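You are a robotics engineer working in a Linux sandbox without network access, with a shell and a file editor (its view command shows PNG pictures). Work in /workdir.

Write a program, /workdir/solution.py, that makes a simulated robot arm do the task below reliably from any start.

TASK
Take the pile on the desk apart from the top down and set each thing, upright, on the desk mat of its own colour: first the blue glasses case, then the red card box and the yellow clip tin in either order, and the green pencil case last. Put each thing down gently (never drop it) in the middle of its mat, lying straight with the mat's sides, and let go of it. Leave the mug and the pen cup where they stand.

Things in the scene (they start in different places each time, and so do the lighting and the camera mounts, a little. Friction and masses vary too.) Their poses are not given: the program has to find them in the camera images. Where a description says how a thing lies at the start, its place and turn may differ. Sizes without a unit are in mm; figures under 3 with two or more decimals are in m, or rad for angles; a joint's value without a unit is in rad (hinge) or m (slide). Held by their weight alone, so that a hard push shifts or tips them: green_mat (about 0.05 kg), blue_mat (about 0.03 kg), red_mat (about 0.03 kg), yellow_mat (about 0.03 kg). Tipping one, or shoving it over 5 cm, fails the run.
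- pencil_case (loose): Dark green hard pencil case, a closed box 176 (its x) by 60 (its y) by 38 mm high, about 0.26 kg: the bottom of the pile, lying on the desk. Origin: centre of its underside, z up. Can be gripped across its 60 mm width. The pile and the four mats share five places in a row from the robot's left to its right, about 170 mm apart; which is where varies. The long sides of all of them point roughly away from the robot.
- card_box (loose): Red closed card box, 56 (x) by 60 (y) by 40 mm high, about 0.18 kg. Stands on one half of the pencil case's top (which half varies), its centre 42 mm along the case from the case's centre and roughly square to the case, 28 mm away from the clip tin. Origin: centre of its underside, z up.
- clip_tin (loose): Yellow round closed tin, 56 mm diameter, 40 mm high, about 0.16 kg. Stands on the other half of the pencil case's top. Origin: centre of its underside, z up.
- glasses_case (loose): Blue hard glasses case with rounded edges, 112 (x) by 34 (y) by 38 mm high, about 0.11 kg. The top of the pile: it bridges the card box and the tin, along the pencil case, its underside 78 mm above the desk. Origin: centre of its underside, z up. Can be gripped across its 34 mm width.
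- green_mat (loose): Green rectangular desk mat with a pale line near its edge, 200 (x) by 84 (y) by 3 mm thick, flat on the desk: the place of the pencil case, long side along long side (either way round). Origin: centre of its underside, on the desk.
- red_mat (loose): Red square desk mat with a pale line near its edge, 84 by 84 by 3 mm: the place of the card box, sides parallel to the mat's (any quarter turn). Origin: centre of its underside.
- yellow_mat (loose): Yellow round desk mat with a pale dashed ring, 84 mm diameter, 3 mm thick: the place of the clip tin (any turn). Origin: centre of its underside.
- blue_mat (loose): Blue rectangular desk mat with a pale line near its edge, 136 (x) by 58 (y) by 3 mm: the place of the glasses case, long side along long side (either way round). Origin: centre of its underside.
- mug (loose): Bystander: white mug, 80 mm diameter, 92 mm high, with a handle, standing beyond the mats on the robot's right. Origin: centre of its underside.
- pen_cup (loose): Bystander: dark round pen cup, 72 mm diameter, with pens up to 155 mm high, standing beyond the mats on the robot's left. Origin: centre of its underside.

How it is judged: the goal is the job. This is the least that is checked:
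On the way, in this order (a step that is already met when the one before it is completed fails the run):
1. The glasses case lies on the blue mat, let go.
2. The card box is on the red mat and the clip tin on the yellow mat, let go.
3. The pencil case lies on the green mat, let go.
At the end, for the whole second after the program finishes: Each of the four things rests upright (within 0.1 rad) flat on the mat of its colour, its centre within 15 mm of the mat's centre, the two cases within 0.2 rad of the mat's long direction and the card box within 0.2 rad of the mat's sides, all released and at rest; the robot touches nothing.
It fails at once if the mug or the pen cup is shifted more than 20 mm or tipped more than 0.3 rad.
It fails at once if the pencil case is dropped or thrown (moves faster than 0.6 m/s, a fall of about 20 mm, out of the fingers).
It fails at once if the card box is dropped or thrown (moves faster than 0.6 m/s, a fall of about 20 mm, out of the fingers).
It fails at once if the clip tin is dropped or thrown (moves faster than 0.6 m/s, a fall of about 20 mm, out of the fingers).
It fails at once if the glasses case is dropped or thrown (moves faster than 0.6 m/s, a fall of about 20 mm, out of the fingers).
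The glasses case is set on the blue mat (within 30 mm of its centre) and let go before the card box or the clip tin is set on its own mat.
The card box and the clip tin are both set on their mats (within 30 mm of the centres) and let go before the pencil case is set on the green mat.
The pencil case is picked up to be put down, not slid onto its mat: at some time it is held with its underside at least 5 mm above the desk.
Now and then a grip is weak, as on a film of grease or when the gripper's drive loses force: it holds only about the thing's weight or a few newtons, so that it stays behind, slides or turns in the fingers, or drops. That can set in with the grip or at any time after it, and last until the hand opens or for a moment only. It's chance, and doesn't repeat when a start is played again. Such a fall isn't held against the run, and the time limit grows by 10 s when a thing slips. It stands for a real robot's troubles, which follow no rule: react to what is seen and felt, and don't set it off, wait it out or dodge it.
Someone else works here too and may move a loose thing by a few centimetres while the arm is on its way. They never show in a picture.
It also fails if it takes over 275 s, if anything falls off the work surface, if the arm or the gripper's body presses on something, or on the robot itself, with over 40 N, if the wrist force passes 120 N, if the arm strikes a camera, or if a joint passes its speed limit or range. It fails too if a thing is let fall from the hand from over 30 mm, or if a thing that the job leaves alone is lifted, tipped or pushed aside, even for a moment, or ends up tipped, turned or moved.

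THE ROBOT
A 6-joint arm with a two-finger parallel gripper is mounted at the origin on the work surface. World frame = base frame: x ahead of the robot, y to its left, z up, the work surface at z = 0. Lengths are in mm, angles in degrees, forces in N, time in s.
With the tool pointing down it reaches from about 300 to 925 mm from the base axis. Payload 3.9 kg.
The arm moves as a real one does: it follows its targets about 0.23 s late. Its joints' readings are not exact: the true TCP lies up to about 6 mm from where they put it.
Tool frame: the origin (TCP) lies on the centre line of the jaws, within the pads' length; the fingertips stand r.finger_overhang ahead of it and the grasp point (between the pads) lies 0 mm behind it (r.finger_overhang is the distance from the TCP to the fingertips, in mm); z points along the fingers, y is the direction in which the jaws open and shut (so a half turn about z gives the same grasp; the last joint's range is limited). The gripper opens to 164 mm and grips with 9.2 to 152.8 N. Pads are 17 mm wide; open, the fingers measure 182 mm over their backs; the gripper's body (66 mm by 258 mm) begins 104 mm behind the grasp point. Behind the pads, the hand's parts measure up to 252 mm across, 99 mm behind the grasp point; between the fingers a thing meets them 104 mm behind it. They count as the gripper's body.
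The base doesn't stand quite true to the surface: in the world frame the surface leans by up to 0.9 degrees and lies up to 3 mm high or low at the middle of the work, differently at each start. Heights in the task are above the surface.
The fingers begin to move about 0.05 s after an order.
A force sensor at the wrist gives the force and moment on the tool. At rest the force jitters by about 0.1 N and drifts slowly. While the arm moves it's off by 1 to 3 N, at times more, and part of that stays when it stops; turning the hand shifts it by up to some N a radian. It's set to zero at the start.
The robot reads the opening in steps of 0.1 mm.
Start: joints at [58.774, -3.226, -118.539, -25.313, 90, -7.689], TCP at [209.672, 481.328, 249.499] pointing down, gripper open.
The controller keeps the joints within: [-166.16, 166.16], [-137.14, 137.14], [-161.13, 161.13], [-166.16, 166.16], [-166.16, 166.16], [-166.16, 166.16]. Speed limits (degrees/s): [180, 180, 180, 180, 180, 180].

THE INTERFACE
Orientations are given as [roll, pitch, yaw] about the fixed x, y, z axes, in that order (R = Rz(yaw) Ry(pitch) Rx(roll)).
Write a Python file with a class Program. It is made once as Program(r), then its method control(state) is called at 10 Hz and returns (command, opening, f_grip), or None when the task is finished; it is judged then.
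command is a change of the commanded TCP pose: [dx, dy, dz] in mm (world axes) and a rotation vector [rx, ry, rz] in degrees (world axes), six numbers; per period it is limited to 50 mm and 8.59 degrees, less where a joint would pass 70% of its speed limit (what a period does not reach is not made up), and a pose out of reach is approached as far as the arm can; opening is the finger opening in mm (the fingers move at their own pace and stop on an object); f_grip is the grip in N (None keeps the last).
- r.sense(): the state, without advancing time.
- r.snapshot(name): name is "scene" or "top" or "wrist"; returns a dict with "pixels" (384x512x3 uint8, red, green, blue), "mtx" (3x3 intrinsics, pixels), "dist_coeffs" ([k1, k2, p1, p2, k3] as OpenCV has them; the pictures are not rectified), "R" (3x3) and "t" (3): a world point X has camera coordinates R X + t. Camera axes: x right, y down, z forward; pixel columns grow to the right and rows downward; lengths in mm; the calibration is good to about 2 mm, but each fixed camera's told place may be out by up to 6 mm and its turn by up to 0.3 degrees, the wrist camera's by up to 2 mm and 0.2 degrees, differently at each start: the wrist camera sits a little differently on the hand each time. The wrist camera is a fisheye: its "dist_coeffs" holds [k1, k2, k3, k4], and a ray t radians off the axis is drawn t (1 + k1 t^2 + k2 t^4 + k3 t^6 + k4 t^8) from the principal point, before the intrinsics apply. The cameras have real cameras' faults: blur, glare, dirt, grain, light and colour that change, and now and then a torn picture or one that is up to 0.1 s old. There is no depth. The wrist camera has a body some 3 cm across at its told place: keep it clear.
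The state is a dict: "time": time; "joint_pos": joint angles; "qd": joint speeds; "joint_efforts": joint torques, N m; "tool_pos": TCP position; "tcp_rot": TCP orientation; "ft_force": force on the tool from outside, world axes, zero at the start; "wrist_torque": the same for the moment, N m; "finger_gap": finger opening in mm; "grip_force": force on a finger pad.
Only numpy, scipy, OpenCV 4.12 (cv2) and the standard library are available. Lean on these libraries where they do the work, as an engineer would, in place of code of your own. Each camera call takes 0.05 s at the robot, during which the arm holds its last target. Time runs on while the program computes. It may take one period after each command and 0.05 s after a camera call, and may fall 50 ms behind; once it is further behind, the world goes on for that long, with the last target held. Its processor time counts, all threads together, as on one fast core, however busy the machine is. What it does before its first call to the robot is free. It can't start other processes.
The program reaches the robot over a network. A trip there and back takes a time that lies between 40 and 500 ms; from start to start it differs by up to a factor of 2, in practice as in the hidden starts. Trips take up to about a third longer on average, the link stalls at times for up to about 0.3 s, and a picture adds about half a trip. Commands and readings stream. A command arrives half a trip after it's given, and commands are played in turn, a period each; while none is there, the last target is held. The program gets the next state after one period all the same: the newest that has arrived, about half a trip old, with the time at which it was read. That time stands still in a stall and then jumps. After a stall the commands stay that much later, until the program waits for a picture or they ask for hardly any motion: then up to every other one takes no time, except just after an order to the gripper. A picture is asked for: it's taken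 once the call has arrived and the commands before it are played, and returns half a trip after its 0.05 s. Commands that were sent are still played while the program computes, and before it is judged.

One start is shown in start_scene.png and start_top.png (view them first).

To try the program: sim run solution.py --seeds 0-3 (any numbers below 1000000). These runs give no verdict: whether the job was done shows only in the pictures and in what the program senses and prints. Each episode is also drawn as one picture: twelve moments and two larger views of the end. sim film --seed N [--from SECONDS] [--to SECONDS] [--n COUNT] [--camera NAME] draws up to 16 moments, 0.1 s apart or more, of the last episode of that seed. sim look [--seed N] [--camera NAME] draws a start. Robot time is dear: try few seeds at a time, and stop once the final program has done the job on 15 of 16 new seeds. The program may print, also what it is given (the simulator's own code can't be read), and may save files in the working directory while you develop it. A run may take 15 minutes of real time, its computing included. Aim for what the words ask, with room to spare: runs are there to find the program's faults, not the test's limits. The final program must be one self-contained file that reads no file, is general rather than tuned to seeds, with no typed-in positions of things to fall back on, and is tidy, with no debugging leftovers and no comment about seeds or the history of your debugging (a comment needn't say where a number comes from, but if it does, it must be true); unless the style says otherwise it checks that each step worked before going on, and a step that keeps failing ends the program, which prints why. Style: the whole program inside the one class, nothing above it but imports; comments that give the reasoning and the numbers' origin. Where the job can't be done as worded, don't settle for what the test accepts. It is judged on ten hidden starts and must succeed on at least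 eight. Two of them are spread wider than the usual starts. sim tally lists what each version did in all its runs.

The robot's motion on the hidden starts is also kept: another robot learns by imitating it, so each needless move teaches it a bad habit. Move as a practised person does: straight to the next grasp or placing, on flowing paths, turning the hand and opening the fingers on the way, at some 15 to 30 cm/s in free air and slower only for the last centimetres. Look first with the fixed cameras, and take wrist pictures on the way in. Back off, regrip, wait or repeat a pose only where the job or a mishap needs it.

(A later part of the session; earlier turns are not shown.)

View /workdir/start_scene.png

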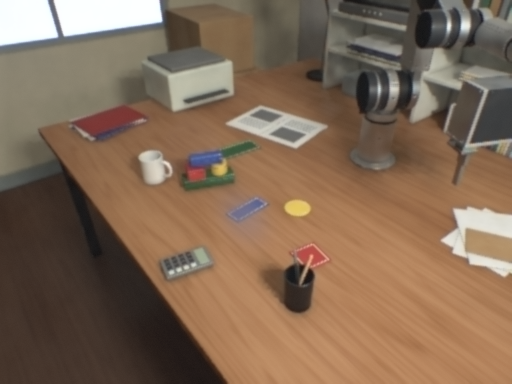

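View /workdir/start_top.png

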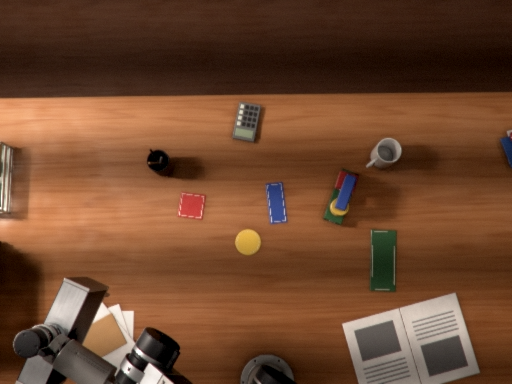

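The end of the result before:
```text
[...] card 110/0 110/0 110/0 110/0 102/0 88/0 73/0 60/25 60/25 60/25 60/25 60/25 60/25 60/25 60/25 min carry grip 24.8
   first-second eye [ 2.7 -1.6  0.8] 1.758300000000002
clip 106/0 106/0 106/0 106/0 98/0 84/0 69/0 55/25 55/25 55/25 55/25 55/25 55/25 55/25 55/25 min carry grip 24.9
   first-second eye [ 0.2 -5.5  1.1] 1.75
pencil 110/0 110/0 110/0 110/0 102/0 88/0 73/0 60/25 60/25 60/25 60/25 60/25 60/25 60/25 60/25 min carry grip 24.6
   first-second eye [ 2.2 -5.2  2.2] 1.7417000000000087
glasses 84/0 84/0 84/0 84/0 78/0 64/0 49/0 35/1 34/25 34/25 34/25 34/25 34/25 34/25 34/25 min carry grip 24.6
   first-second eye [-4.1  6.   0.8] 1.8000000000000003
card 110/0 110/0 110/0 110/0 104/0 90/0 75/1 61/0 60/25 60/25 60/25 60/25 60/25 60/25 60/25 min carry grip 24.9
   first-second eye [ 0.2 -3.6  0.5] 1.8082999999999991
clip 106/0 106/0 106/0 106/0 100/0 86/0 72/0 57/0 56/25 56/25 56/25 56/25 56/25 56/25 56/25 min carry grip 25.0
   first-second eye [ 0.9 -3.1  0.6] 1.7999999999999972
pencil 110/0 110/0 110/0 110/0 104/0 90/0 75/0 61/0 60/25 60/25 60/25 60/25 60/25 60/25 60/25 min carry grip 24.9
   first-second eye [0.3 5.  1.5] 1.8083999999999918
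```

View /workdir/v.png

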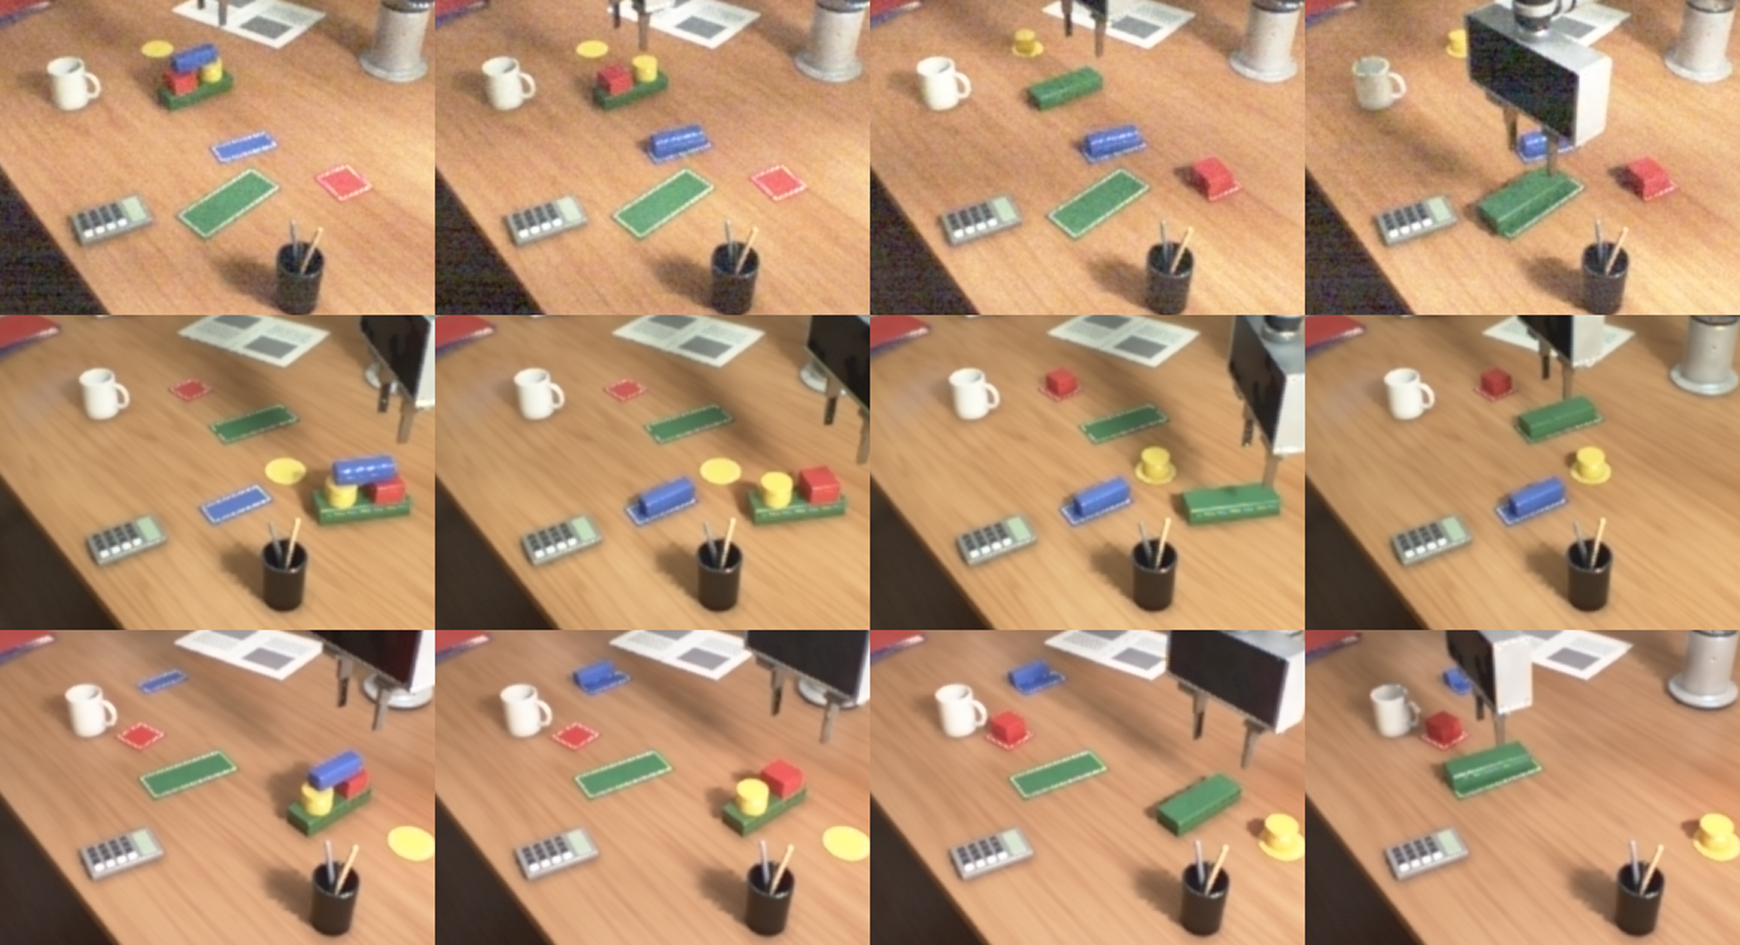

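```bash
cd /workdir; cat > solution.py <<'E'
from itertools import product
from types import SimpleNamespace

import cv2
import numpy as np
from scipy.ndimage import map_coordinates
from scipy.optimize import least_squares
from scipy.spatial.transform import Rotation


class Program:
    """Takes the pile apart from the top down and sets each thing on the mat of its colour.

    The fixed cameras give the layout. On the way in to each grasp and each placing, one wrist
    picture gives the target relative to the hand, which removes the errors of the fixed cameras
    and of the arm and catches what somebody has moved. Things are set down by touch.

    Units are mm, degrees, N and s. An item's pose is (x, y, centre height above the desk, yaw).
    A hand pose is (x, y, z, yaw, pitch), pitch being a lean about the jaws' axis.
    """

    class Failure(Exception):
        """A step that can't be made to work."""

    # name: colour, size, round, edge radius. Sizes are the task's; the edge radius and the pen
    # cup's height are judged from pictures.
    SHAPES = {
        "glasses case": ("blue", (112, 34, 38), False, 6),
        "card box": ("red", (56, 60, 40), False, 0),
        "clip tin": ("yellow", (56, 56, 40), True, 0),
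        "pencil case": ("green", (176, 60, 38), False, 0),
        "blue mat": ("blue", (136, 58, 3), False, 0),
        "red mat": ("red", (84, 84, 3), False, 0),
        "yellow mat": ("yellow", (84, 84, 3), True, 0),
        "green mat": ("green", (200, 84, 3), False, 0),
        "mug": ("white", (80, 80, 92), True, 0),
        "pen cup": ("dark", (72, 72, 95), True, 0),
    }
    # The order of the job, each thing with the turn after which it lies the same on its mat.
    # The tin may lie any way, so its figure is only the planner's step.
    ORDER = {"glasses case": 180, "card box": 90, "clip tin": 15, "pencil case": 180}

    PERIOD = 0.1
    UP = np.array([0, 0, 1.0, 0, 0])
    FREE_SPEED = 260
    NEAR_SPEED = 130
    TURN_SPEED = 60
    # The answer to a touch comes about 0.7 s late and the arm is about 10 N/mm stiff (both
    # measured), so touching down at 5 mm/s presses with some 30 N at most.
    TOUCH_SPEED = 5
    # Empty jaws that shut over a fallen thing must be stopped before they press on it with 120 N.
    SINK_SPEED = 16
    TOUCH_FORCE = 5   # above the 1 to 3 N by which the sensor is off in motion
    BUMP_FORCE = 18
    GRIP = 22         # over eight times the weight of the heaviest thing
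    # The TCP grips this far above a thing's centre: the thing hangs stably, the pads lie on it
    # in full, and the fingertips stay 16 mm above what it stands on.
    GRIP_RISE = 8
    TRIES = 5

    def __init__(self, r):
        cv2.setNumThreads(1)  # the time of all threads counts, so more of them gain nothing
        self.r = r
        self.items = {name: self.make_item(name, *shape) for name, shape in self.SHAPES.items()}
        self.things = [self.items[name] for name in self.ORDER]
        self.mats = [self.items[thing.colour + " mat"] for thing in self.things]
        self.bystanders = [self.items["mug"], self.items["pen cup"]]
        for thing, mat in zip(self.things, self.mats):
            thing.partner, mat.partner = mat, thing
        # The desk as the arm's readings have it: height at the middle of the work and two slopes.
        # The spreads follow from the task's 3 mm, 0.9 degrees and the arm's own error.
        self.desk = np.zeros(3)
        self.desk_cov = np.diag([3.5, 0.01, 0.01]) ** 2
        self.top_ties = []    # (place, arm's frame less the top camera's)
        self.scene_ties = []  # (place, top camera's frame less the scene camera's)
        self.state = self.hand = self.opening = self.hold = self.unchecked = None
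        self.script = self.run()

    def control(self, state):
        self.state = state
        try:
            return next(self.script, None)
        except self.Failure as why:
            print(f"Giving up: {why}.")
            return None

    # ---------------------------------------------------------------- the job

    def run(self):
        self.hand = np.r_[self.state["tool_pos"], self.state["tcp_rot"][2], 0]
        self.opening = self.state["finger_gap"]
        self.survey()
        while True:
            thing = next((thing for thing in self.things if not thing.placed), None)
            if thing is not None:
                yield from self.transfer(thing)
                continue
            yield from self.follow([(self.hand + 90 * self.UP, self.NEAR_SPEED)])
            if self.check(self.things):
                print("Done: all four things are on their mats.")
                return

    def transfer(self, thing):
        """One try at bringing a thing to its mat. After a mishap the caller comes back to it."""
        if thing.lost:
            yield from self.seek(thing)
            if thing.placed:
                return
        hold = self.choose_grasp(thing)
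        yield from self.travel(self.viewpoint(hold.grasp, 80, hold.opening), 45, hold.opening)
        if self.unchecked is None:
            yield from self.pause(2)
        elif not self.check([self.unchecked]):  # this picture also gives the arm time to settle
            return
        if not self.locate(thing):
            self.mishap(thing, "isn't where it was", lost=True)
            return
        if (yield from self.grasp(self.choose_grasp(thing))):
            yield from self.deliver()

    def grasp(self, hold):
        """Goes down around the thing and shuts the jaws. True if they hold it firmly."""
        thing = hold.thing
        self.opening = hold.opening
        rest = self.state["ft_force"][2]
        legs = self.route(hold.grasp + 40 * self.UP, 0, 1.3 * self.NEAR_SPEED, skip=thing)
        legs.append((hold.grasp, self.NEAR_SPEED))
        if (yield from self.follow(legs, lambda: self.state["ft_force"][2] - rest > self.BUMP_FORCE)):
            yield from self.flinch()
            return self.mishap(thing, "wasn't reached: the fingers met something")
        yield from self.pause(1)  # the arm lags its targets more than the fingers do
        self.opening = 0
        for _ in range(25):  # shutting, the link and a stall take under 2.5 s together
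            yield from self.pause(1)
            gap, force = self.state["finger_gap"], self.state["grip_force"]
            if force > 0.7 * self.GRIP or gap < hold.width - 8:
                break
        if force > 0.7 * self.GRIP and abs(gap - hold.width) < 8:
            self.hold = hold
            return True
        yield from self.release(max(gap, hold.width) + 20)
        return self.mishap(thing, f"wasn't gripped (gap {gap:.0f} mm, {force:.0f} N)")

    def deliver(self):
        """Carries the held thing to its mat, looks at the mat on the way in and sets it down."""
        hold = self.hold
        thing, mat = hold.thing, hold.thing.partner
        goal = self.choose_placing(hold, self.hand[3]).goal
        # The first 50 mm go straight up, so that a thing that stays behind isn't dragged along.
        if (yield from self.travel(self.viewpoint(goal, 65, hold.width), 50)):
            yield from self.brake()
            return self.slipped()
        yield from self.pause(2)
        found = self.locate(mat) or self.locate(mat, reach=130)
        if self.empty():
            return self.slipped()
        placing = self.choose_placing(hold, self.hand[3])
        if found and placing.room > 3:
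            thing.placed = yield from self.set_down(placing.goal, mat.pose[2] + mat.size[2] / 2)
            self.unchecked = thing if thing.placed else None
        else:
            self.mishap(thing, "is put back: " + (
                "this grip leaves no room at its mat" if found else "its mat can't be seen"))
            yield from self.set_down(hold.grasp, thing.pose[2] - thing.size[2] / 2)

    def set_down(self, goal, level):
        """Lowers the held thing until it touches what lies `level` above the desk, and lets go."""
        hold = self.hold
        # Only the desk's slope between the grasp and here makes the touch height unsure.
        row = self.desk_row(goal) - self.desk_row(hold.grasp)
        spread = np.sqrt(row @ self.desk_cov @ row + 1.5 ** 2)
        rest = self.state["ft_force"][2]

        def push():
            return self.state["ft_force"][2] - rest

        def height():
            return self.state["tool_pos"][2] - goal[2]

        def stop():
            return self.empty() or push() > (self.TOUCH_FORCE if height() < 20 else self.BUMP_FORCE)

        # Below 24 mm a slipping thing stays between the pads. In a weak grip the pads slide down
        # it with hardly any force, so the creep ends before the fingertips would reach the mat.
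        legs = self.route(goal + 24 * self.UP, 0, self.NEAR_SPEED)
        legs += [(goal + min(1.5 * spread, 12) * self.UP, self.SINK_SPEED),
                 (goal - 14 * self.UP, self.TOUCH_SPEED)]
        touched = yield from self.follow(legs, stop)
        if self.empty():
            self.opening = hold.opening
            yield from self.flinch()
            return self.slipped()
        if touched:
            error = height()
            if abs(error) < 3 * spread:
                self.learn_desk(row, error + row @ self.desk, 1.5)
            # Take the pressure off first, or the arm would spring as the jaws open.
            yield self.step(goal + (error - 0.2) * self.UP)
            yield from self.pause(1)
        hold.thing.pose = self.held_pose(self.hand)
        hold.thing.pose[2] = level + hold.thing.size[2] / 2
        yield from self.release(hold.width + 18)
        return True

    def release(self, opening):
        self.opening, self.hold = opening, None
        yield from self.pause(2)

    def empty(self):
        """Whether the jaws have shut on nothing where they held a thing."""
        return self.hold is not None and self.state["finger_gap"] < self.hold.width - 8

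    def slipped(self):
        """Notes that the held thing is gone; it lies about where the hand last had it."""
        hold = self.hold
        hold.thing.pose[[0, 1, 3]] = self.held_pose(hold.last)[[0, 1, 3]]
        self.hold, self.opening = None, hold.opening
        return self.mishap(hold.thing, "slipped out of the fingers", lost=True)

    def mishap(self, thing, what, lost=False):
        print(f"{self.state['time']:.1f} s: the {thing.name} {what}.")
        thing.lost, thing.placed = lost, False
        thing.mishaps += 1
        if thing.mishaps >= self.TRIES:
            raise self.Failure(f"{self.TRIES} tries at the {thing.name} have failed")
        return False

    def check(self, things):
        """Checks with the scene camera that the things lie on their mats.

        Thing and mat have one colour, so each is fitted in turn to the part of their common
        outline that the other doesn't explain. The camera's own error shifts both alike. Where
        the view is blocked, the grip and the touch at the right height have to vouch for it.
        """
        shot, self.unchecked = self.snapshot("scene"), None
        for thing in things:
            mat = thing.partner
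            before = thing.pose.copy(), mat.pose.copy()
            for _ in range(2):
                seen = [self.measure(shot, item, 40) for item in (mat, thing)]
            offset, turn = self.misfit(thing)
            # The job allows 15 mm and 11.5 degrees; this camera tells 3 mm and 3 degrees or so.
            if all(seen) and (offset > 12 or turn > 10):
                self.mishap(thing, f"lies {offset:.0f} mm and {turn:.0f} degrees off its mat")
            else:
                thing.pose, mat.pose = before
        return all(thing.placed for thing in things)

    def misfit(self, thing):
        mat = thing.partner
        turn = 0 if thing.round else self.wrap(thing.pose[3] - mat.pose[3], self.ORDER[thing.name])
        return np.linalg.norm(thing.pose[:2] - mat.pose[:2]), abs(turn)

    def seek(self, thing):
        """Finds a lost thing from a little higher up, failing that with the fixed cameras."""
        for back, height, reach in ((70, 190, 170), (190, 280, 400)):
            radius = np.linalg.norm(thing.pose[:2])
            place = thing.pose[:2] * max(radius - back, 330) / radius
            yaw = np.clip(self.hand[3], -30, 30)
            yield from self.travel(np.r_[place, height, yaw, 0], 30, self.opening)
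            yield from self.pause(2)
            for camera in ("wrist", "top", "scene"):
                shot = self.snapshot(camera)
                self.settle(thing)
                if self.measure(shot, thing, reach, 90):
                    self.settle(thing)  # its height follows from what it has landed on
                    self.measure(shot, thing, 60)
                    thing.lost = False
                    return
        raise self.Failure(f"the {thing.name} can't be found")

    def settle(self, thing):
        """Puts a thing's pose at the height of whatever lies under its centre."""
        level = 0
        for other in self.things + self.mats:
            local = (thing.pose[:2] - other.pose[:2]) @ self.yawed(other.pose[3])[:2, :2]
            if other is not thing and np.all(np.abs(local) < other.size[:2] / 2):
                level = max(level, other.pose[2] + other.size[2] / 2)
        thing.pose[2] = level + thing.size[2] / 2

    # ---------------------------------------------------------------- planning

    def choose_grasp(self, thing):
        """The plainest grip that leaves the hand room both here and at the mat.

        The hand's body is 258 mm wide and lower than the pens, so beside the pen cup it has to
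        lean away. Leaning outward costs more, as it uses up the arm's reach.
        """
        step = self.ORDER[thing.name]
        if thing.round:
            thing.pose[3] = self.hand[3]
        slides = (0, -15, 15) if step == 180 else (0,)
        options = sorted(
            (abs(yaw - self.hand[3]) / 60 + abs(pitch) / (8 if pitch > 0 else 15) + abs(slide) / 7,
             yaw, pitch, slide)
            for yaw, pitch, slide in product(self.yaws(thing.pose, thing.pose[3], step),
                                             (0, -15, -25, -35, -45, 20, 35), slides))
        best = None
        for cost, yaw, pitch, slide in options:
            if best is not None and cost >= best.cost:
                break
            turn = yaw - thing.pose[3]
            width = thing.size[1 if abs(self.wrap(turn, 180)) < 45 else 0]
            hold = SimpleNamespace(thing=thing, turn=turn, pitch=pitch, slide=slide, width=width)
            hold.grasp = hold.last = self.hand_at(hold, thing.pose, yaw)
            # Wide jaws forgive a wrong position; they are narrowed only to fit between things.
            crowding, hold.opening = min(
                (extra + self.crowding(hold.grasp, width + margin, thing)[0], width + margin)
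                for margin, extra in ((56, 0), (36, 0.5), (22, 1.5)))
            hold.cost = cost + crowding
            if best is None or hold.cost < best.cost:
                hold.cost += self.choose_placing(hold, yaw).cost
                if best is None or hold.cost < best.cost:
                    best = hold
        return best

    def choose_placing(self, hold, yaw_now):
        """The hand pose that lays the thing on its mat with the least turning and crowding."""
        thing, mat = hold.thing, hold.thing.partner
        centre = np.r_[mat.pose[:2], mat.size[2] + thing.size[2] / 2]
        aligned = yaw_now if thing.round else mat.pose[3] + hold.turn
        best = None
        for yaw in sorted(self.yaws(centre, aligned, self.ORDER[thing.name]),
                          key=lambda yaw: abs(yaw - yaw_now)):
            cost = abs(yaw - yaw_now) / 60
            if best is not None and cost >= best.cost:
                break
            goal = self.hand_at(hold, centre, yaw)
            crowding, room = self.crowding(goal, hold.width + 18, thing)
            if best is None or cost + crowding < best.cost:
                best = SimpleNamespace(goal=goal, cost=cost + crowding, room=room)
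        return best

    def yaws(self, place, yaw, step):
        """The hand yaws yaw + k * step that suit the last joint at this place.

        That joint stands at about the place's bearing less the yaw less 8 degrees (as at the
        start), and ends at 166.
        """
        bearing = np.degrees(np.arctan2(place[1], place[0]))
        options = self.wrap(yaw + np.arange(0, 360, step), 360)
        return [yaw for yaw in options if abs(bearing - 8 - yaw) < 152 and abs(yaw) < 115]

    def hand_at(self, hold, centre, yaw):
        offset = self.yawed(yaw) @ [hold.slide, 0, self.GRIP_RISE + self.desk_height(centre)]
        return np.r_[centre[:3] + offset, yaw, hold.pitch]

    def held_pose(self, hand):
        offset = self.yawed(hand[3]) @ [self.hold.slide, 0, self.GRIP_RISE + self.desk_height(hand)]
        return np.r_[hand[:3] - offset, hand[3] - self.hold.turn]

    def viewpoint(self, goal, height, opening):
        """The pose on the way in to `goal` from which the wrist picture is taken.

        The hand's body hides everything behind the jaws, so the way in comes from 55 mm back.
        """
        pose = goal + np.r_[self.orientation(goal).apply([-55, 0, -height]), 0, 0]
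        pose[:2] *= max(1, 320 / np.linalg.norm(pose[:2]))  # the arm reaches in to about 300
        obstacles = np.vstack(self.obstacles(self.hold and self.hold.thing))
        while self.distances([pose], opening, obstacles, self.hold).min() < 20:
            pose += 10 * self.UP
        return pose

    def route(self, goal, rise, speed, skip=None, opening=None):
        """The shortest clear way to `goal` as legs (pose, speed).

        It goes `rise` straight up and then straight on, or else higher, or in a bow towards the
        base, which leads away from the mug and the pen cup.
        """
        opening = self.hold.width if self.hold else opening or self.opening
        groups = self.obstacles(self.hold.thing if self.hold else skip)
        points, starts = np.vstack(groups), np.cumsum([0] + [len(group) for group in groups[:-1]])

        def room(poses):
            distances = self.distances(poses, opening, points, self.hold).min(axis=0)
            return np.minimum.reduceat(distances, starts)

        start = self.hand + rise * self.UP
        wanted = np.minimum(room([start, goal]), 22) - 2  # the ends are as tight as they are
        ways = []
        for level, bow in product([-np.inf, *range(80, 300, 20)], (0, 50, 110)):
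            first, last = (pose + max(level - pose[2], 0) * self.UP for pose in (start, goal))
            middle = (first + last) / 2
            middle[:2] *= max(1 - bow / np.linalg.norm(middle[:2]), 340 / np.linalg.norm(middle[:2]))
            way = np.array([start, first, middle, last, goal])
            if level == -np.inf or level > min(start[2], goal[2]):
                ways.append((np.linalg.norm(np.diff(way[:, :3], axis=0), axis=1).sum() + bow / 3, way))
        best, best_slack = None, -np.inf
        for _, way in sorted(ways, key=lambda entry: entry[0]):
            poses = [np.linspace(a, b, 2 + int(np.abs(b - a).max() / 18)) for a, b in zip(way, way[1:])]
            slack = (room(np.vstack(poses)) - wanted).min()
            if slack > best_slack:
                best, best_slack = way, slack
            if slack >= 0:
                break
        return list(zip(best, (self.NEAR_SPEED, self.NEAR_SPEED, speed, speed, self.NEAR_SPEED)))

    def crowding(self, pose, opening, skip):
        """A cost for the hand's nearness to things, and the least distance.

        The bystanders get 35 mm, which still leaves room if the mat is moved towards them.
        """
        groups = self.obstacles(skip)
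        far, near = (self.distances([pose], opening, np.vstack(part), None).min()
                     for part in (groups[:2], groups[2:]))
        cost = max(35 - far, 0) / 8 + max(15 - far, 0) + max(12 - near, 0) / 3 + max(5 - near, 0)
        return cost, min(far, near)

    def obstacles(self, skip):
        """Points on the bystanders (the first two groups) and on the things other than `skip`."""
        return [self.placed(item.shell, item.pose) + [0, 0, self.desk_height(item.pose)]
                for item in self.bystanders + self.things if item is not skip]

    def hand_boxes(self, opening):
        """Centres and half sizes in the tool frame: two fingers, the body, the wrist camera."""
        tip, side = self.r.finger_overhang, opening / 2 + 5
        return np.array([[(0, side, (tip - 99) / 2), (10, 5, (tip + 99) / 2)],
                         [(0, -side, (tip - 99) / 2), (10, 5, (tip + 99) / 2)],
                         [(0, 0, -180), (33, 129, 81)],
                         [(71, -21, -221), (20, 20, 20)]])

    def distances(self, poses, opening, points, hold):
        """Signed distance of each point from the hand, with what it holds, at each pose."""
        poses = np.asarray(poses)
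        offsets = points - poses[:, None, :3]

        def from_box(local, half):
            x, y, z = np.moveaxis(np.abs(local) - half, 2, 0)
            outside = np.sqrt(sum(np.maximum(v, 0) ** 2 for v in (x, y, z)))
            return outside + np.minimum(np.maximum(np.maximum(x, y), z), 0)

        local = offsets @ self.orientation(poses).as_matrix()
        result = [from_box(local - centre, half) for centre, half in self.hand_boxes(opening)]
        if hold is not None:
            local = offsets @ Rotation.from_euler("z", poses[:, 3:4], degrees=True).as_matrix()
            local = (local + [hold.slide, 0, self.GRIP_RISE]) @ self.yawed(-hold.turn)
            result.append(from_box(local, hold.thing.size / 2))
        return np.min(result, axis=0)

    # ---------------------------------------------------------------- motion

    def travel(self, goal, rise, opening=None):
        """Moves through free air, setting the jaws on the way. True if the held thing slips."""
        if self.hand[2] > 200:
            rise = 0
        clear = self.hand[2] + 0.8 * rise

        def watch():
            nonlocal opening
            if opening is not None and (self.hand[2] >= clear or not rise):
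                self.opening, opening = opening, None
            return self.empty()

        legs = self.route(goal, rise, self.FREE_SPEED, opening=opening)
        slipped = yield from self.follow(legs, watch)
        self.opening = opening or self.opening
        return slipped

    def follow(self, legs, stop=lambda: False):
        """Plays legs (pose, speed) as one flowing move. True if `stop` cut it short.

        A Hann window of 0.6 s over the constant-speed path rounds its corners and its ends.
        """
        poses = np.array([self.hand] + [pose for pose, _ in legs])
        moves = np.diff(poses, axis=0)
        durations = np.maximum(np.linalg.norm(moves[:, :3], axis=1) / [speed for _, speed in legs],
                               np.linalg.norm(moves[:, 3:], axis=1) / self.TURN_SPEED)
        knots = np.r_[0, np.cumsum(durations + 1e-6)]
        window = np.hanning(7)[1:-1]
        times = np.arange(1 - len(window), knots[-1] / self.PERIOD + len(window)) * self.PERIOD
        path = [np.convolve(np.interp(times, knots, axis), window / window.sum(), "valid")
                for axis in poses.T]
        for pose in np.transpose(path)[1:]:
            yield self.step(pose)
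            if stop():
                return True
        return False

    def brake(self):
        for _ in range(3):
            yield self.step(self.hand + 0.5 * self.stride)

    def flinch(self):
        """Takes the target, which has run on ahead of the arm, back up out of a contact."""
        yield self.step(self.hand + np.clip(self.state["tool_pos"][2] + 5 - self.hand[2], 0, 45) * self.UP)

    def pause(self, periods):
        for _ in range(periods):
            yield self.step(self.hand)

    def step(self, pose):
        """The command that takes the target to `pose`."""
        if self.hold is not None and not self.empty():
            self.hold.last = np.r_[self.state["tool_pos"], self.hand[3:]]
        turn = (self.orientation(pose) * self.orientation(self.hand).inv()).as_rotvec(degrees=True)
        self.stride, self.hand = pose - self.hand, np.array(pose)
        return np.r_[self.stride[:3], turn], float(self.opening), self.GRIP

    # ---------------------------------------------------------------- geometry

    @staticmethod
    def make_item(name, colour, size, round_, edge):
        """An item with the corners of its hull (for pictures) and a shell of points (for room)."""
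        half = np.array(size) / 2
        angles = np.radians(np.arange(0, 360, 15))
        circle = np.c_[np.cos(angles), np.sin(angles)]
        if round_:
            hull = np.vstack([np.c_[circle, np.full(len(circle), side)] for side in (-1, 1)]) * half
            rim = circle * half[:2]
        else:
            bevels = np.vstack([np.eye(3), (1 - np.eye(3)) / np.sqrt(2)])
            hull = np.unique([np.multiply(signs, half - edge + edge * bevel)
                              for signs in product((-1, 1), repeat=3) for bevel in bevels], axis=0)
            corners = np.array([[1, 1], [-1, 1], [-1, -1], [1, -1], [1, 1]]) * half[:2]
            rim = np.vstack([np.linspace(a, b, int(np.linalg.norm(b - a) / 10), endpoint=False)
                             for a, b in zip(corners, corners[1:])])
        # The pens stand up to 155 mm high and lean out as far as the rim.
        top = 155 - half[2] if name == "pen cup" else half[2]
        levels = np.arange(top, -half[2], -30) if name in ("mug", "pen cup") else [top]
        shell = [np.c_[rim, np.full(len(rim), z)] for z in levels]
        shell.append(np.c_[rim[::2] / 2, np.full(len(rim[::2]), top)])
        if name == "mug":  # the handle, along the mug's x, as judged from pictures
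            shell.append([(x, y, z) for x in (52, 62, 72) for y in (-6, 6) for z in (-20, 5, 30)])
        return SimpleNamespace(name=name, colour=colour, size=2 * half, round=round_, hull=hull,
                               shell=np.vstack(shell), pose=None, surveyed=None, partner=None,
                               placed=False, lost=False, mishaps=0)

    @staticmethod
    def wrap(angle, period):
        return (angle + period / 2) % period - period / 2

    @staticmethod
    def yawed(yaw):
        c, s = np.cos(np.radians(yaw)), np.sin(np.radians(yaw))
        return np.array([[c, -s, 0], [s, c, 0], [0, 0, 1]])

    @staticmethod
    def orientation(hand):
        angles = np.asarray(hand)[..., 3:]
        return Rotation.from_euler("ZYX", np.insert(angles, 2, 180, axis=-1), degrees=True)

    def placed(self, points, pose):
        return points @ self.yawed(pose[3]).T + pose[:3]

    @staticmethod
    def desk_row(place):
        return np.array([1, place[0] - 530, place[1]])  # the work's middle is about 530 ahead

    def desk_height(self, place):
        return self.desk_row(place) @ self.desk

    def learn_desk(self, row, value, spread):
        """Kalman update of the desk's plane with a measurement of row @ desk."""
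        gain = self.desk_cov @ row / (row @ self.desk_cov @ row + spread ** 2)
        self.desk = self.desk + gain * (value - row @ self.desk)
        self.desk_cov = self.desk_cov - np.outer(gain, row @ self.desk_cov)

    # ---------------------------------------------------------------- looking

    def snapshot(self, camera):
        shot = dict(self.r.snapshot(camera), camera=camera)
        self.state = self.r.sense()
        return shot

    def survey(self):
        """Finds everything from the top and ties the scene camera's frame to the top one's."""
        for _ in range(3):
            if self.read_layout(self.snapshot("top")):
                break
        else:
            raise self.Failure("the top camera doesn't show the pile and the four mats")
        scene = self.snapshot("scene")
        ties = []
        for item in [self.things[0]] + self.mats:
            match = self.match(scene, item, 45, 0)
            if match.good:
                ties.append((item.pose[:2].copy(), item.pose[:2] - match.pose[:2]))
        self.scene_ties = ties
        for item in self.bystanders:
            if item.score < 0.35:  # washed out from the top; a clear view scores 0.5 to 0.8
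                item.pose[:2] = 700, 330 * (1 if item.colour == "dark" else -1)
                item.pose = self.match(scene, item, 260, 0).pose
        for item in self.items.values():
            item.surveyed = item.pose[:2].copy()

    def read_layout(self, shot):
        """Searches the whole work area in a top picture. False if something isn't clear in it."""
        view = self.plan_view(shot, (530, 0), (360, 640), 3, 4.5)
        maps = {item.colour: None for item in self.items.values()}
        maps = {colour: np.clip(self.colour_map(view, colour), 0, 1) for colour in maps}
        taken = np.zeros_like(view.valid)
        grow = np.ones((3, 3), np.uint8)

        def find(name, level, place=(530, 0), reach=740, yaw=0, swing=0, hidden=False):
            item = self.items[name]
            item.pose = np.r_[place, level + item.size[2] / 2, yaw]
            valid = view.valid & ~hidden if np.ndim(hidden) else view.valid
            item.score, item.pose = self.search(view, maps[item.colour] * ~taken, valid, item, reach, swing)
            return cv2.dilate(self.silhouette(view, self.placed(item.hull, item.pose)), grow) > 0

        # These three mats are far larger than the patches of their colours in the pile. Once
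        # they are struck out, the pile is the one place where all four colours meet.
        for name in ("green mat", "red mat", "yellow mat"):
            taken |= find(name, 0, swing=45)
        meet = np.prod([cv2.GaussianBlur(maps[thing.colour] * ~taken, (0, 0), 40 / view.scale)
                        for thing in self.things], axis=0)
        pile = view.origin + view.scale * np.array(cv2.minMaxLoc(meet)[3])
        cover = find("glasses case", 78, pile, 65, swing=90)
        glasses, box, tin, pencil = self.things
        pile, yaw = glasses.pose[:2], glasses.pose[3]
        cover |= find("card box", 38, pile, 70, yaw, 14, cover)
        find("pencil case", 0, pile, 25, yaw, 14, cover)
        # Little of the tin shows, but it stands on the other half of the pencil case.
        tin.pose = np.r_[2 * pencil.pose[:2] - box.pose[:2], box.pose[2:]]
        taken |= cover
        find("blue mat", 0, swing=45)
        find("pen cup", 0, (700, 330), 300)
        find("mug", 0, (700, -330), 300)
        self.find_handle(view, maps["white"])
        for item in [glasses] + self.mats:
            match = self.match(shot, item, 10, 0)
            if match.good:
                item.pose = match.pose
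        return all(item.score > 0.25 for item in [glasses] + self.mats)

    def find_handle(self, view, white):
        """Turns the mug's pose to where white shows outside its body."""
        mug = self.items["mug"]
        white = white * (1 - self.silhouette(view, self.placed(mug.hull, mug.pose)))
        handle = np.array([(x, 0, z) for x in (52, 60, 68) for z in (-10, 10, 25)])

        def whiteness(yaw):
            spots = self.project(view, self.placed(handle, np.r_[mug.pose[:3], yaw]))
            return map_coordinates(white, spots.T[::-1], order=1).sum()

        mug.pose[3] = max(range(0, 360, 5), key=whiteness)

    def locate(self, item, reach=55):
        """Updates an item's pose from the wrist camera or, where glare blinds it, a fixed one."""
        wrist = self.snapshot("wrist")
        found = self.measure(wrist, item, reach)
        for mat in self.mats:
            near = np.linalg.norm(mat.pose[:2] - self.hand[:2]) < 300
            if len(self.top_ties) < 2 and near and mat is not item and mat.surveyed is not None:
                self.measure(wrist, mat, 30)
        return found or any(self.measure(self.snapshot(camera), item, reach)
                            for camera in ("scene", "wrist", "top"))

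    def measure(self, shot, item, reach, swing=14):
        """Takes over an item's pose from a picture, if it shows there clearly."""
        match = self.match(shot, item, reach, swing)
        if not match.good:
            return False
        surveyed, item.surveyed, item.pose = item.surveyed, None, match.pose
        if shot["camera"] == "wrist":
            row = self.desk_row(item.pose)
            if not item.lost and abs(match.rise) < 12:
                self.learn_desk(row, row @ self.desk + match.rise, match.rise_spread)
            # Only what the top camera saw in full makes a tie.
            if surveyed is not None and (item is self.things[0] or item.size[2] < 10):
                self.top_ties.append((surveyed, item.pose[:2] - surveyed))
                for other in self.items.values():
                    if other.surveyed is not None:
                        other.pose[:2] = other.surveyed + self.blend(self.top_ties, other.surveyed, 8)
        return True

    @staticmethod
    def blend(ties, place, tolerance):
        """The offset between two frames near `place`, from those ties that agree with each other.

        A tie to something that was moved in between stands apart and is left out.
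        """
        if not ties:
            return np.zeros(2)
        places, offsets = (np.array(part) for part in zip(*ties))
        apart = np.linalg.norm(offsets[:, None] - offsets, axis=2)
        typical = np.argmin(np.minimum(apart, tolerance).sum(1) + np.linalg.norm(offsets, axis=1) / 10)
        weights = (apart[typical] < tolerance) / (np.sum((places - place[:2]) ** 2, axis=1) + 60 ** 2)
        return weights @ offsets / weights.sum()

    def match(self, shot, item, reach, swing):
        """Looks for an item within `reach` and `swing` of its known pose."""
        wrist = shot["camera"] == "wrist"
        scale = max(1.5 if wrist else 2.2, reach / 60)  # about two cells to a fixed camera's pixel
        half = reach + item.size.max() / 2 + (30 + item.size[2] if shot["camera"] == "scene" else 35)
        view = self.plan_view(shot, item.pose[:2], (half, half), item.pose[2], scale)
        valid = view.valid & ~self.hidden(view, item, wrist)
        colour = self.colour_map(view, item.colour)
        score, pose = self.search(view, np.clip(colour, 0, 1), valid, item, reach, swing)
        match = self.fit(view, colour, valid, item, pose, wrist)
        match.score = score
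        match.good = score > 0.3 and match.support > 0.6 and match.spread < (2.5 if wrist else 4)
        return match

    def plan_view(self, shot, centre, half, height, scale):
        """The picture as it falls on a level plane `height` above the desk, `scale` mm a cell.

        This undoes the lens, so a solid's outline is the convex hull of its projected corners.
        """
        camera, rotation = shot["camera"], shot["R"]
        if camera == "wrist":
            shift = np.array([0, 0, -self.desk_height(centre)])
        else:
            shift = np.r_[self.blend(self.top_ties, centre, 8), 0]
            if camera == "scene":
                shift[:2] += self.blend(self.scene_ties, centre, 25)
        eye = shift - rotation.T @ shot["t"]
        origin = np.subtract(centre, half)
        to_camera = np.c_[rotation[:, :2] * scale, rotation @ (np.r_[origin, height] - eye)]
        lens = cv2.fisheye if camera == "wrist" else cv2
        u, v = lens.initUndistortRectifyMap(
            shot["mtx"], np.asarray(shot["dist_coeffs"], float), np.eye(3), np.linalg.inv(to_camera),
            tuple(int(2 * side / scale) + 1 for side in half), cv2.CV_32FC1)
        # In wrist pictures the hand's body covers all below about row 215, and the sides are dark.
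        side, bottom = (30, 213) if camera == "wrist" else (1, 382)
        valid = (u > side) & (u < 511 - side) & (v > 1) & (v < bottom)
        rgb = cv2.remap(shot["pixels"], u, v, cv2.INTER_LINEAR).astype(np.float32)
        return SimpleNamespace(rgb=cv2.GaussianBlur(rgb, (0, 0), 0.8), valid=valid, eye=eye,
                               origin=origin, height=height, scale=scale)

    @staticmethod
    def project(view, points):
        stretch = (view.eye[2] - view.height) / np.maximum(view.eye[2] - points[:, 2:], 10)
        return (view.eye[:2] + (points[:, :2] - view.eye[:2]) * stretch - view.origin) / view.scale

    def outline(self, view, points):
        cells = self.project(view, points)
        return cells[cv2.convexHull(cells.astype(np.float32), returnPoints=False)[:, 0]]

    @staticmethod
    def fill(shape, polygon):
        corners = np.round(polygon * 16).astype(np.int32)
        return cv2.fillConvexPoly(np.zeros(shape, np.uint8), corners, 1, shift=4)

    def silhouette(self, view, points):
        return self.fill(view.valid.shape, self.outline(view, points))

    def hidden(self, view, item, wrist):
        """The cells that say nothing about an item: what is in front of it or has its colour."""
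        held = self.hold and self.hold.thing
        hand = self.hand - self.desk_height(self.hand) * self.UP
        signs = np.array(list(product((-1, 1), repeat=3)))
        solids = [self.orientation(hand).apply(centre + signs * half) + hand[:3] for centre, half
                  in self.hand_boxes(self.state["finger_gap"])[:2 if wrist else 3]]
        if held:
            solids.append(self.placed(held.hull, self.held_pose(self.hand)))
        for other in self.items.values():
            if other is item or other is held or other.pose is None or other.lost:
                continue
            higher = other.pose[2] - item.pose[2]
            nearer = (np.linalg.norm(other.pose[:2] - view.eye[:2])
                      < np.linalg.norm(item.pose[:2] - view.eye[:2]))
            if other is item.partner or higher > 10 or (higher > -10 and nearer and other.size[2] > 10):
                solids.append(self.placed(other.hull, other.pose))
        mask = np.max([self.silhouette(view, solid) for solid in solids], axis=0)
        return cv2.dilate(mask, cv2.getStructuringElement(cv2.MORPH_ELLIPSE, (5, 5))) > 0

    @staticmethod
    def colour_map(view, colour):
        """How much each cell has the colour: below 0 on the desk, 1 and more where it is plain.

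        The channels are divided by the brightness, to be rid of shadow and exposure. Red and
        yellow lie next to the wood's own orange and are measured against it. The ends of the
        ramps are chosen from pictures in many lights.
        """
        r, g, b = cv2.split(view.rgb)
        bright = np.maximum(np.maximum(r, g), b) + 20
        r, g, b = r / bright, g / bright, b / bright
        wood = view.valid & (r >= g) & (g > b)

        def on_wood(values):
            return np.median(values[wood][::5]) if wood.any() else values.mean()

        if colour == "blue":
            value, low, high = np.minimum(b - r, 2 * (b - g)), 0.02, 0.25
        elif colour == "green":
            value, low, high = np.minimum(g - r, g - b + 0.12), -0.03, 0.12
        elif colour == "red":
            value = r - 2 * g + b
            value, low, high = np.minimum(value - on_wood(value), r - np.maximum(g, b)), 0.08, 0.3
        elif colour == "yellow":
            value = np.minimum(r, g) - b
            value, low, high = np.minimum(value - on_wood(value), 0.25 + 2 * (r - g)), 0.03, 0.2
        elif colour == "dark":
            value, low, high = -bright / on_wood(bright), -0.65, -0.35
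        else:
            tint = np.abs(r - b)
            value = np.minimum(1 - tint / on_wood(tint), bright / on_wood(bright) - 0.1)
            low, high = 0.25, 0.6
        return ((value - low) / (high - low)).astype(np.float32)

    def search(self, view, colour, valid, item, reach, swing):
        """The pose whose silhouette has the most colour inside and the least just around it."""
        band = max(2, round(9 / view.scale))
        grow = cv2.getStructuringElement(cv2.MORPH_ELLIPSE, (2 * band + 1, 2 * band + 1))
        # A cell's step moves the item a little less than a cell if it is above the view's plane.
        step = view.scale * (view.eye[2] - item.pose[2]) / (view.eye[2] - view.height)
        cells = int(reach / step)
        turns = [0] if item.round else 7 * np.arange(-(swing // 7), swing // 7 + 1)
        layers = [(colour * valid).astype(np.float32), valid.astype(np.float32)]
        best_score, best_pose = -np.inf, item.pose
        for turn in turns:
            pose = item.pose + [0, 0, 0, turn]
            polygon = self.outline(view, self.placed(item.hull, pose))
            corner = np.floor(polygon.min(axis=0)).astype(int) - band - 1
            size = np.ceil(polygon.max(axis=0)).astype(int) + band + 2 - corner
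            inside = self.fill(size[::-1], polygon - corner)
            low = np.maximum(corner - cells, 0)
            high = np.maximum(corner + size + cells, low + size)
            crops = [layer[low[1]:high[1], low[0]:high[0]] for layer in layers]
            if np.any(np.less(crops[0].shape[::-1], size)):
                continue
            means = []
            for part in (inside, cv2.dilate(inside, grow) - inside):
                kernel = part.astype(np.float32) / np.float32(part.sum())
                total, seen = (cv2.matchTemplate(crop, kernel, cv2.TM_CCORR) for crop in crops)
                means.append(total / np.maximum(seen, 0.2))  # a fifth of it must show to score fully
            _, score, _, cell = cv2.minMaxLoc(means[0] - means[1])
            if score > best_score:
                best_score, best_pose = score, pose + np.r_[(low + cell - corner) * step, 0, 0]
        return best_score, best_pose

    def fit(self, view, colour, valid, item, pose, wrist):
        """Fits the item's outline to the colour's edges, to a fraction of a pixel.

        The unknowns are x, y, height, yaw and a margin by which blur and bloom widen the outline.
        Only the wrist camera is near enough to tell the height from the size.
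        """
        # Closing fills the pale line inside a mat's edge.
        colour = cv2.morphologyEx(np.clip(colour, -0.7, 1.7), cv2.MORPH_CLOSE, np.ones((4, 4) if False else (5, 5), np.uint8))
        noise = 0.7 if wrist else 2.0
        priors = np.array([30, 30, 4 if wrist else 0.1, 0.1 if item.round else 15, noise])
        change = np.zeros(5)
        match = SimpleNamespace(pose=pose, support=0, spread=np.inf)

        def sides(change):
            polygon = self.outline(view, self.placed(item.hull, pose + change[:4]))
            runs = np.roll(polygon, -1, axis=0) - polygon
            lengths = np.linalg.norm(runs, axis=1) + 1e-9
            return polygon, lengths, runs[:, ::-1] * [1, -1] / lengths[:, None]

        def gaps(change):
            polygon, _, normals = sides(change)
            outside = (edges @ normals.T - np.sum(polygon * normals, axis=1)).max(axis=1)
            return (outside * view.scale - change[4]) / noise

        for span in (4, 2.5):
            polygon, lengths, normals = sides(change)
            ends = np.r_[0, np.cumsum(lengths)]
            along = np.arange(1, ends[-1], 2.0)
            spots = np.transpose([np.interp(along, ends, np.r_[axis, axis[0]]) for axis in polygon.T])
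            normals = normals[np.searchsorted(ends, along, "right") - 1]
            across = np.arange(-span - 1.5, span + 1.6, 0.5)
            probes = (spots[:, None] + across[:, None] * normals[:, None]).transpose(2, 0, 1)[::-1]
            shown = map_coordinates(valid.astype(np.uint8), probes[:, :, 3:-3], order=0).all(axis=1)
            profile = map_coordinates(colour, probes, order=1)
            fall = profile[:, :-6] - profile[:, 6:]
            rows, peak = np.arange(len(fall)), fall.argmax(axis=1)
            found = shown & (fall[rows, peak] > 0.3) & (profile[rows, peak] > 0.3)
            if found.sum() < 12:
                return match
            weights = np.maximum(fall - 0.6 * fall[rows, peak][:, None], 0)[found]
            edges = spots[found] + normals[found] * (weights @ across[3:-3] / weights.sum(axis=1))[:, None]
            # Neighbouring edge points share their errors, so each counts a quarter. The arcsinh
            # keeps stray ones from pulling.
            result = least_squares(lambda x: np.r_[np.arcsinh(gaps(x)) / 2, x / priors], change,
                                   x_scale=1.0, xtol=1e-3, ftol=1e-3, max_nfev=12)
            change = result.x
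        cov = np.linalg.inv(result.jac.T @ result.jac)
        match.pose = pose + change[:4] * [1, 1, 0, 1]
        match.support = np.sum(np.abs(gaps(change)) < 2.2) / shown.sum()
        match.spread = np.sqrt(np.linalg.eigvalsh(cov[:2, :2])[-1])
        match.rise, match.rise_spread, match.margin = change[2], 1.5 + np.sqrt(cov[2, 2]), change[4]
        return match
E
sed -i 's/np.ones((4, 4) if False else (5, 5), np.uint8)/np.ones((5, 5), np.uint8)/' solution.py
cat > t2.py <<'E'
import pickle,glob,time,cv2,numpy as np,sys
from solution import Program
np.set_printoptions(precision=1,suppress=True,linewidth=200)
from types import SimpleNamespace as NS
class R:
    finger_overhang=11.
    def snapshot(s,c): return s.p[c]
    def sense(s): return s.st
tiles=[]
def show(P,shot,it,reach,swing,label):
    t=time.time(); m=P.match(shot,it,reach,swing); t=time.time()-t
    print('  %-22s %-6s good %d sc %.2f sup %.2f spr %.1f'%(label,shot['camera'],m.good,m.score,m.support,m.spread), m.pose, m.pose-it.pose, 'rise %.1f+-%.1f marg %.1f'%(getattr(m,'rise',0),getattr(m,'rise_spread',0),getattr(m,'margin',0)),'%dms'%(t*1000))
    v=P.plan_view(shot,it.pose[:2],(125,125),it.pose[2],1.25)
    im=v.rgb.copy(); im[~v.valid|P.hidden(v,it,shot['camera']=='wrist')]*=.6; im=im.astype(np.uint8)
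    cv2.polylines(im,[np.round(P.outline(v,P.placed(it.hull,m.pose))*16).astype(np.int32)],True,(0,200,200) if m.good else (255,0,255),1,cv2.LINE_AA,4)
    tiles.append(np.ascontiguousarray(im.transpose(1,0,2)[::-1,::-1])); return m
for f in sorted(glob.glob('d/q_*')):
    o=pickle.load(open(f,'rb')); S=o['shots']; r=R(); P=Program(r); r.p={'top':S[0][2],'scene':S[1][2]}; r.st=S[0][3]; P.hand=S[0][4]
    t=time.time(); P.survey(); print(f,time.time()-t,[o for _,o in P.scene_ties])
    def get(tag,c):
        x=[s for s in S if s[0]==tag and s[1]==c][-1]; P.hand=x[4]; P.state=x[3]; return dict(x[2],camera=c)
    for th in P.things:
        n=th.name; mat=th.partner
        show(P,get('hover '+n,'scene'),th,55,14,n)
        sh=get('hover '+n,'wrist'); show(P,sh,th,55,14,n); P.measure(sh,th,55)
        get('close '+n,'wrist'); g=P.hand.copy()
        P.hold=NS(thing=th,slide=0,turn=0)
        sh=get('back '+n,'wrist'); show(P,sh,mat,55,14,mat.name); P.measure(sh,mat,55)
        get('open '+n,'wrist'); th.pose=P.held_pose(P.hand); th.pose[2]=3+th.size[2]/2; P.hold=None
        zt=[st['tool_pos'][2] for tag,st,q in o['log'] if tag=='creep '+n and st['ft_force'][2]>4][0]
        print('   TOUCH diff',zt-3-th.size[2]/2-6,'desk says',P.desk_height(P.hand)-P.desk_height(g),P.desk*[1,1000,1000], 'believed offset',th.pose-mat.pose)
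        nxt=P.things.index(th)+1
        sh=get('hover '+P.things[nxt].name,'scene') if nxt<4 else get('up '+n,'scene')
        b=th.pose.copy(),mat.pose.copy(),th.surveyed,mat.surveyed
        for it in (mat,th): P.measure(sh,it,40)
        for it in (mat,th): show(P,sh,it,40,14,'check '+it.name); P.measure(sh,it,40)
        print('   CHECK offset',th.pose-mat.pose); th.pose,mat.pose,th.surveyed,mat.surveyed=b
    print([o for _,o in P.top_ties])
cv2.imwrite('v.png',np.vstack([np.hstack(tiles[i:i+10]) for i in range(0,len(tiles),10)])[...,::-1])
E
OMP_NUM_THREADS=1 python3 t2.py
```

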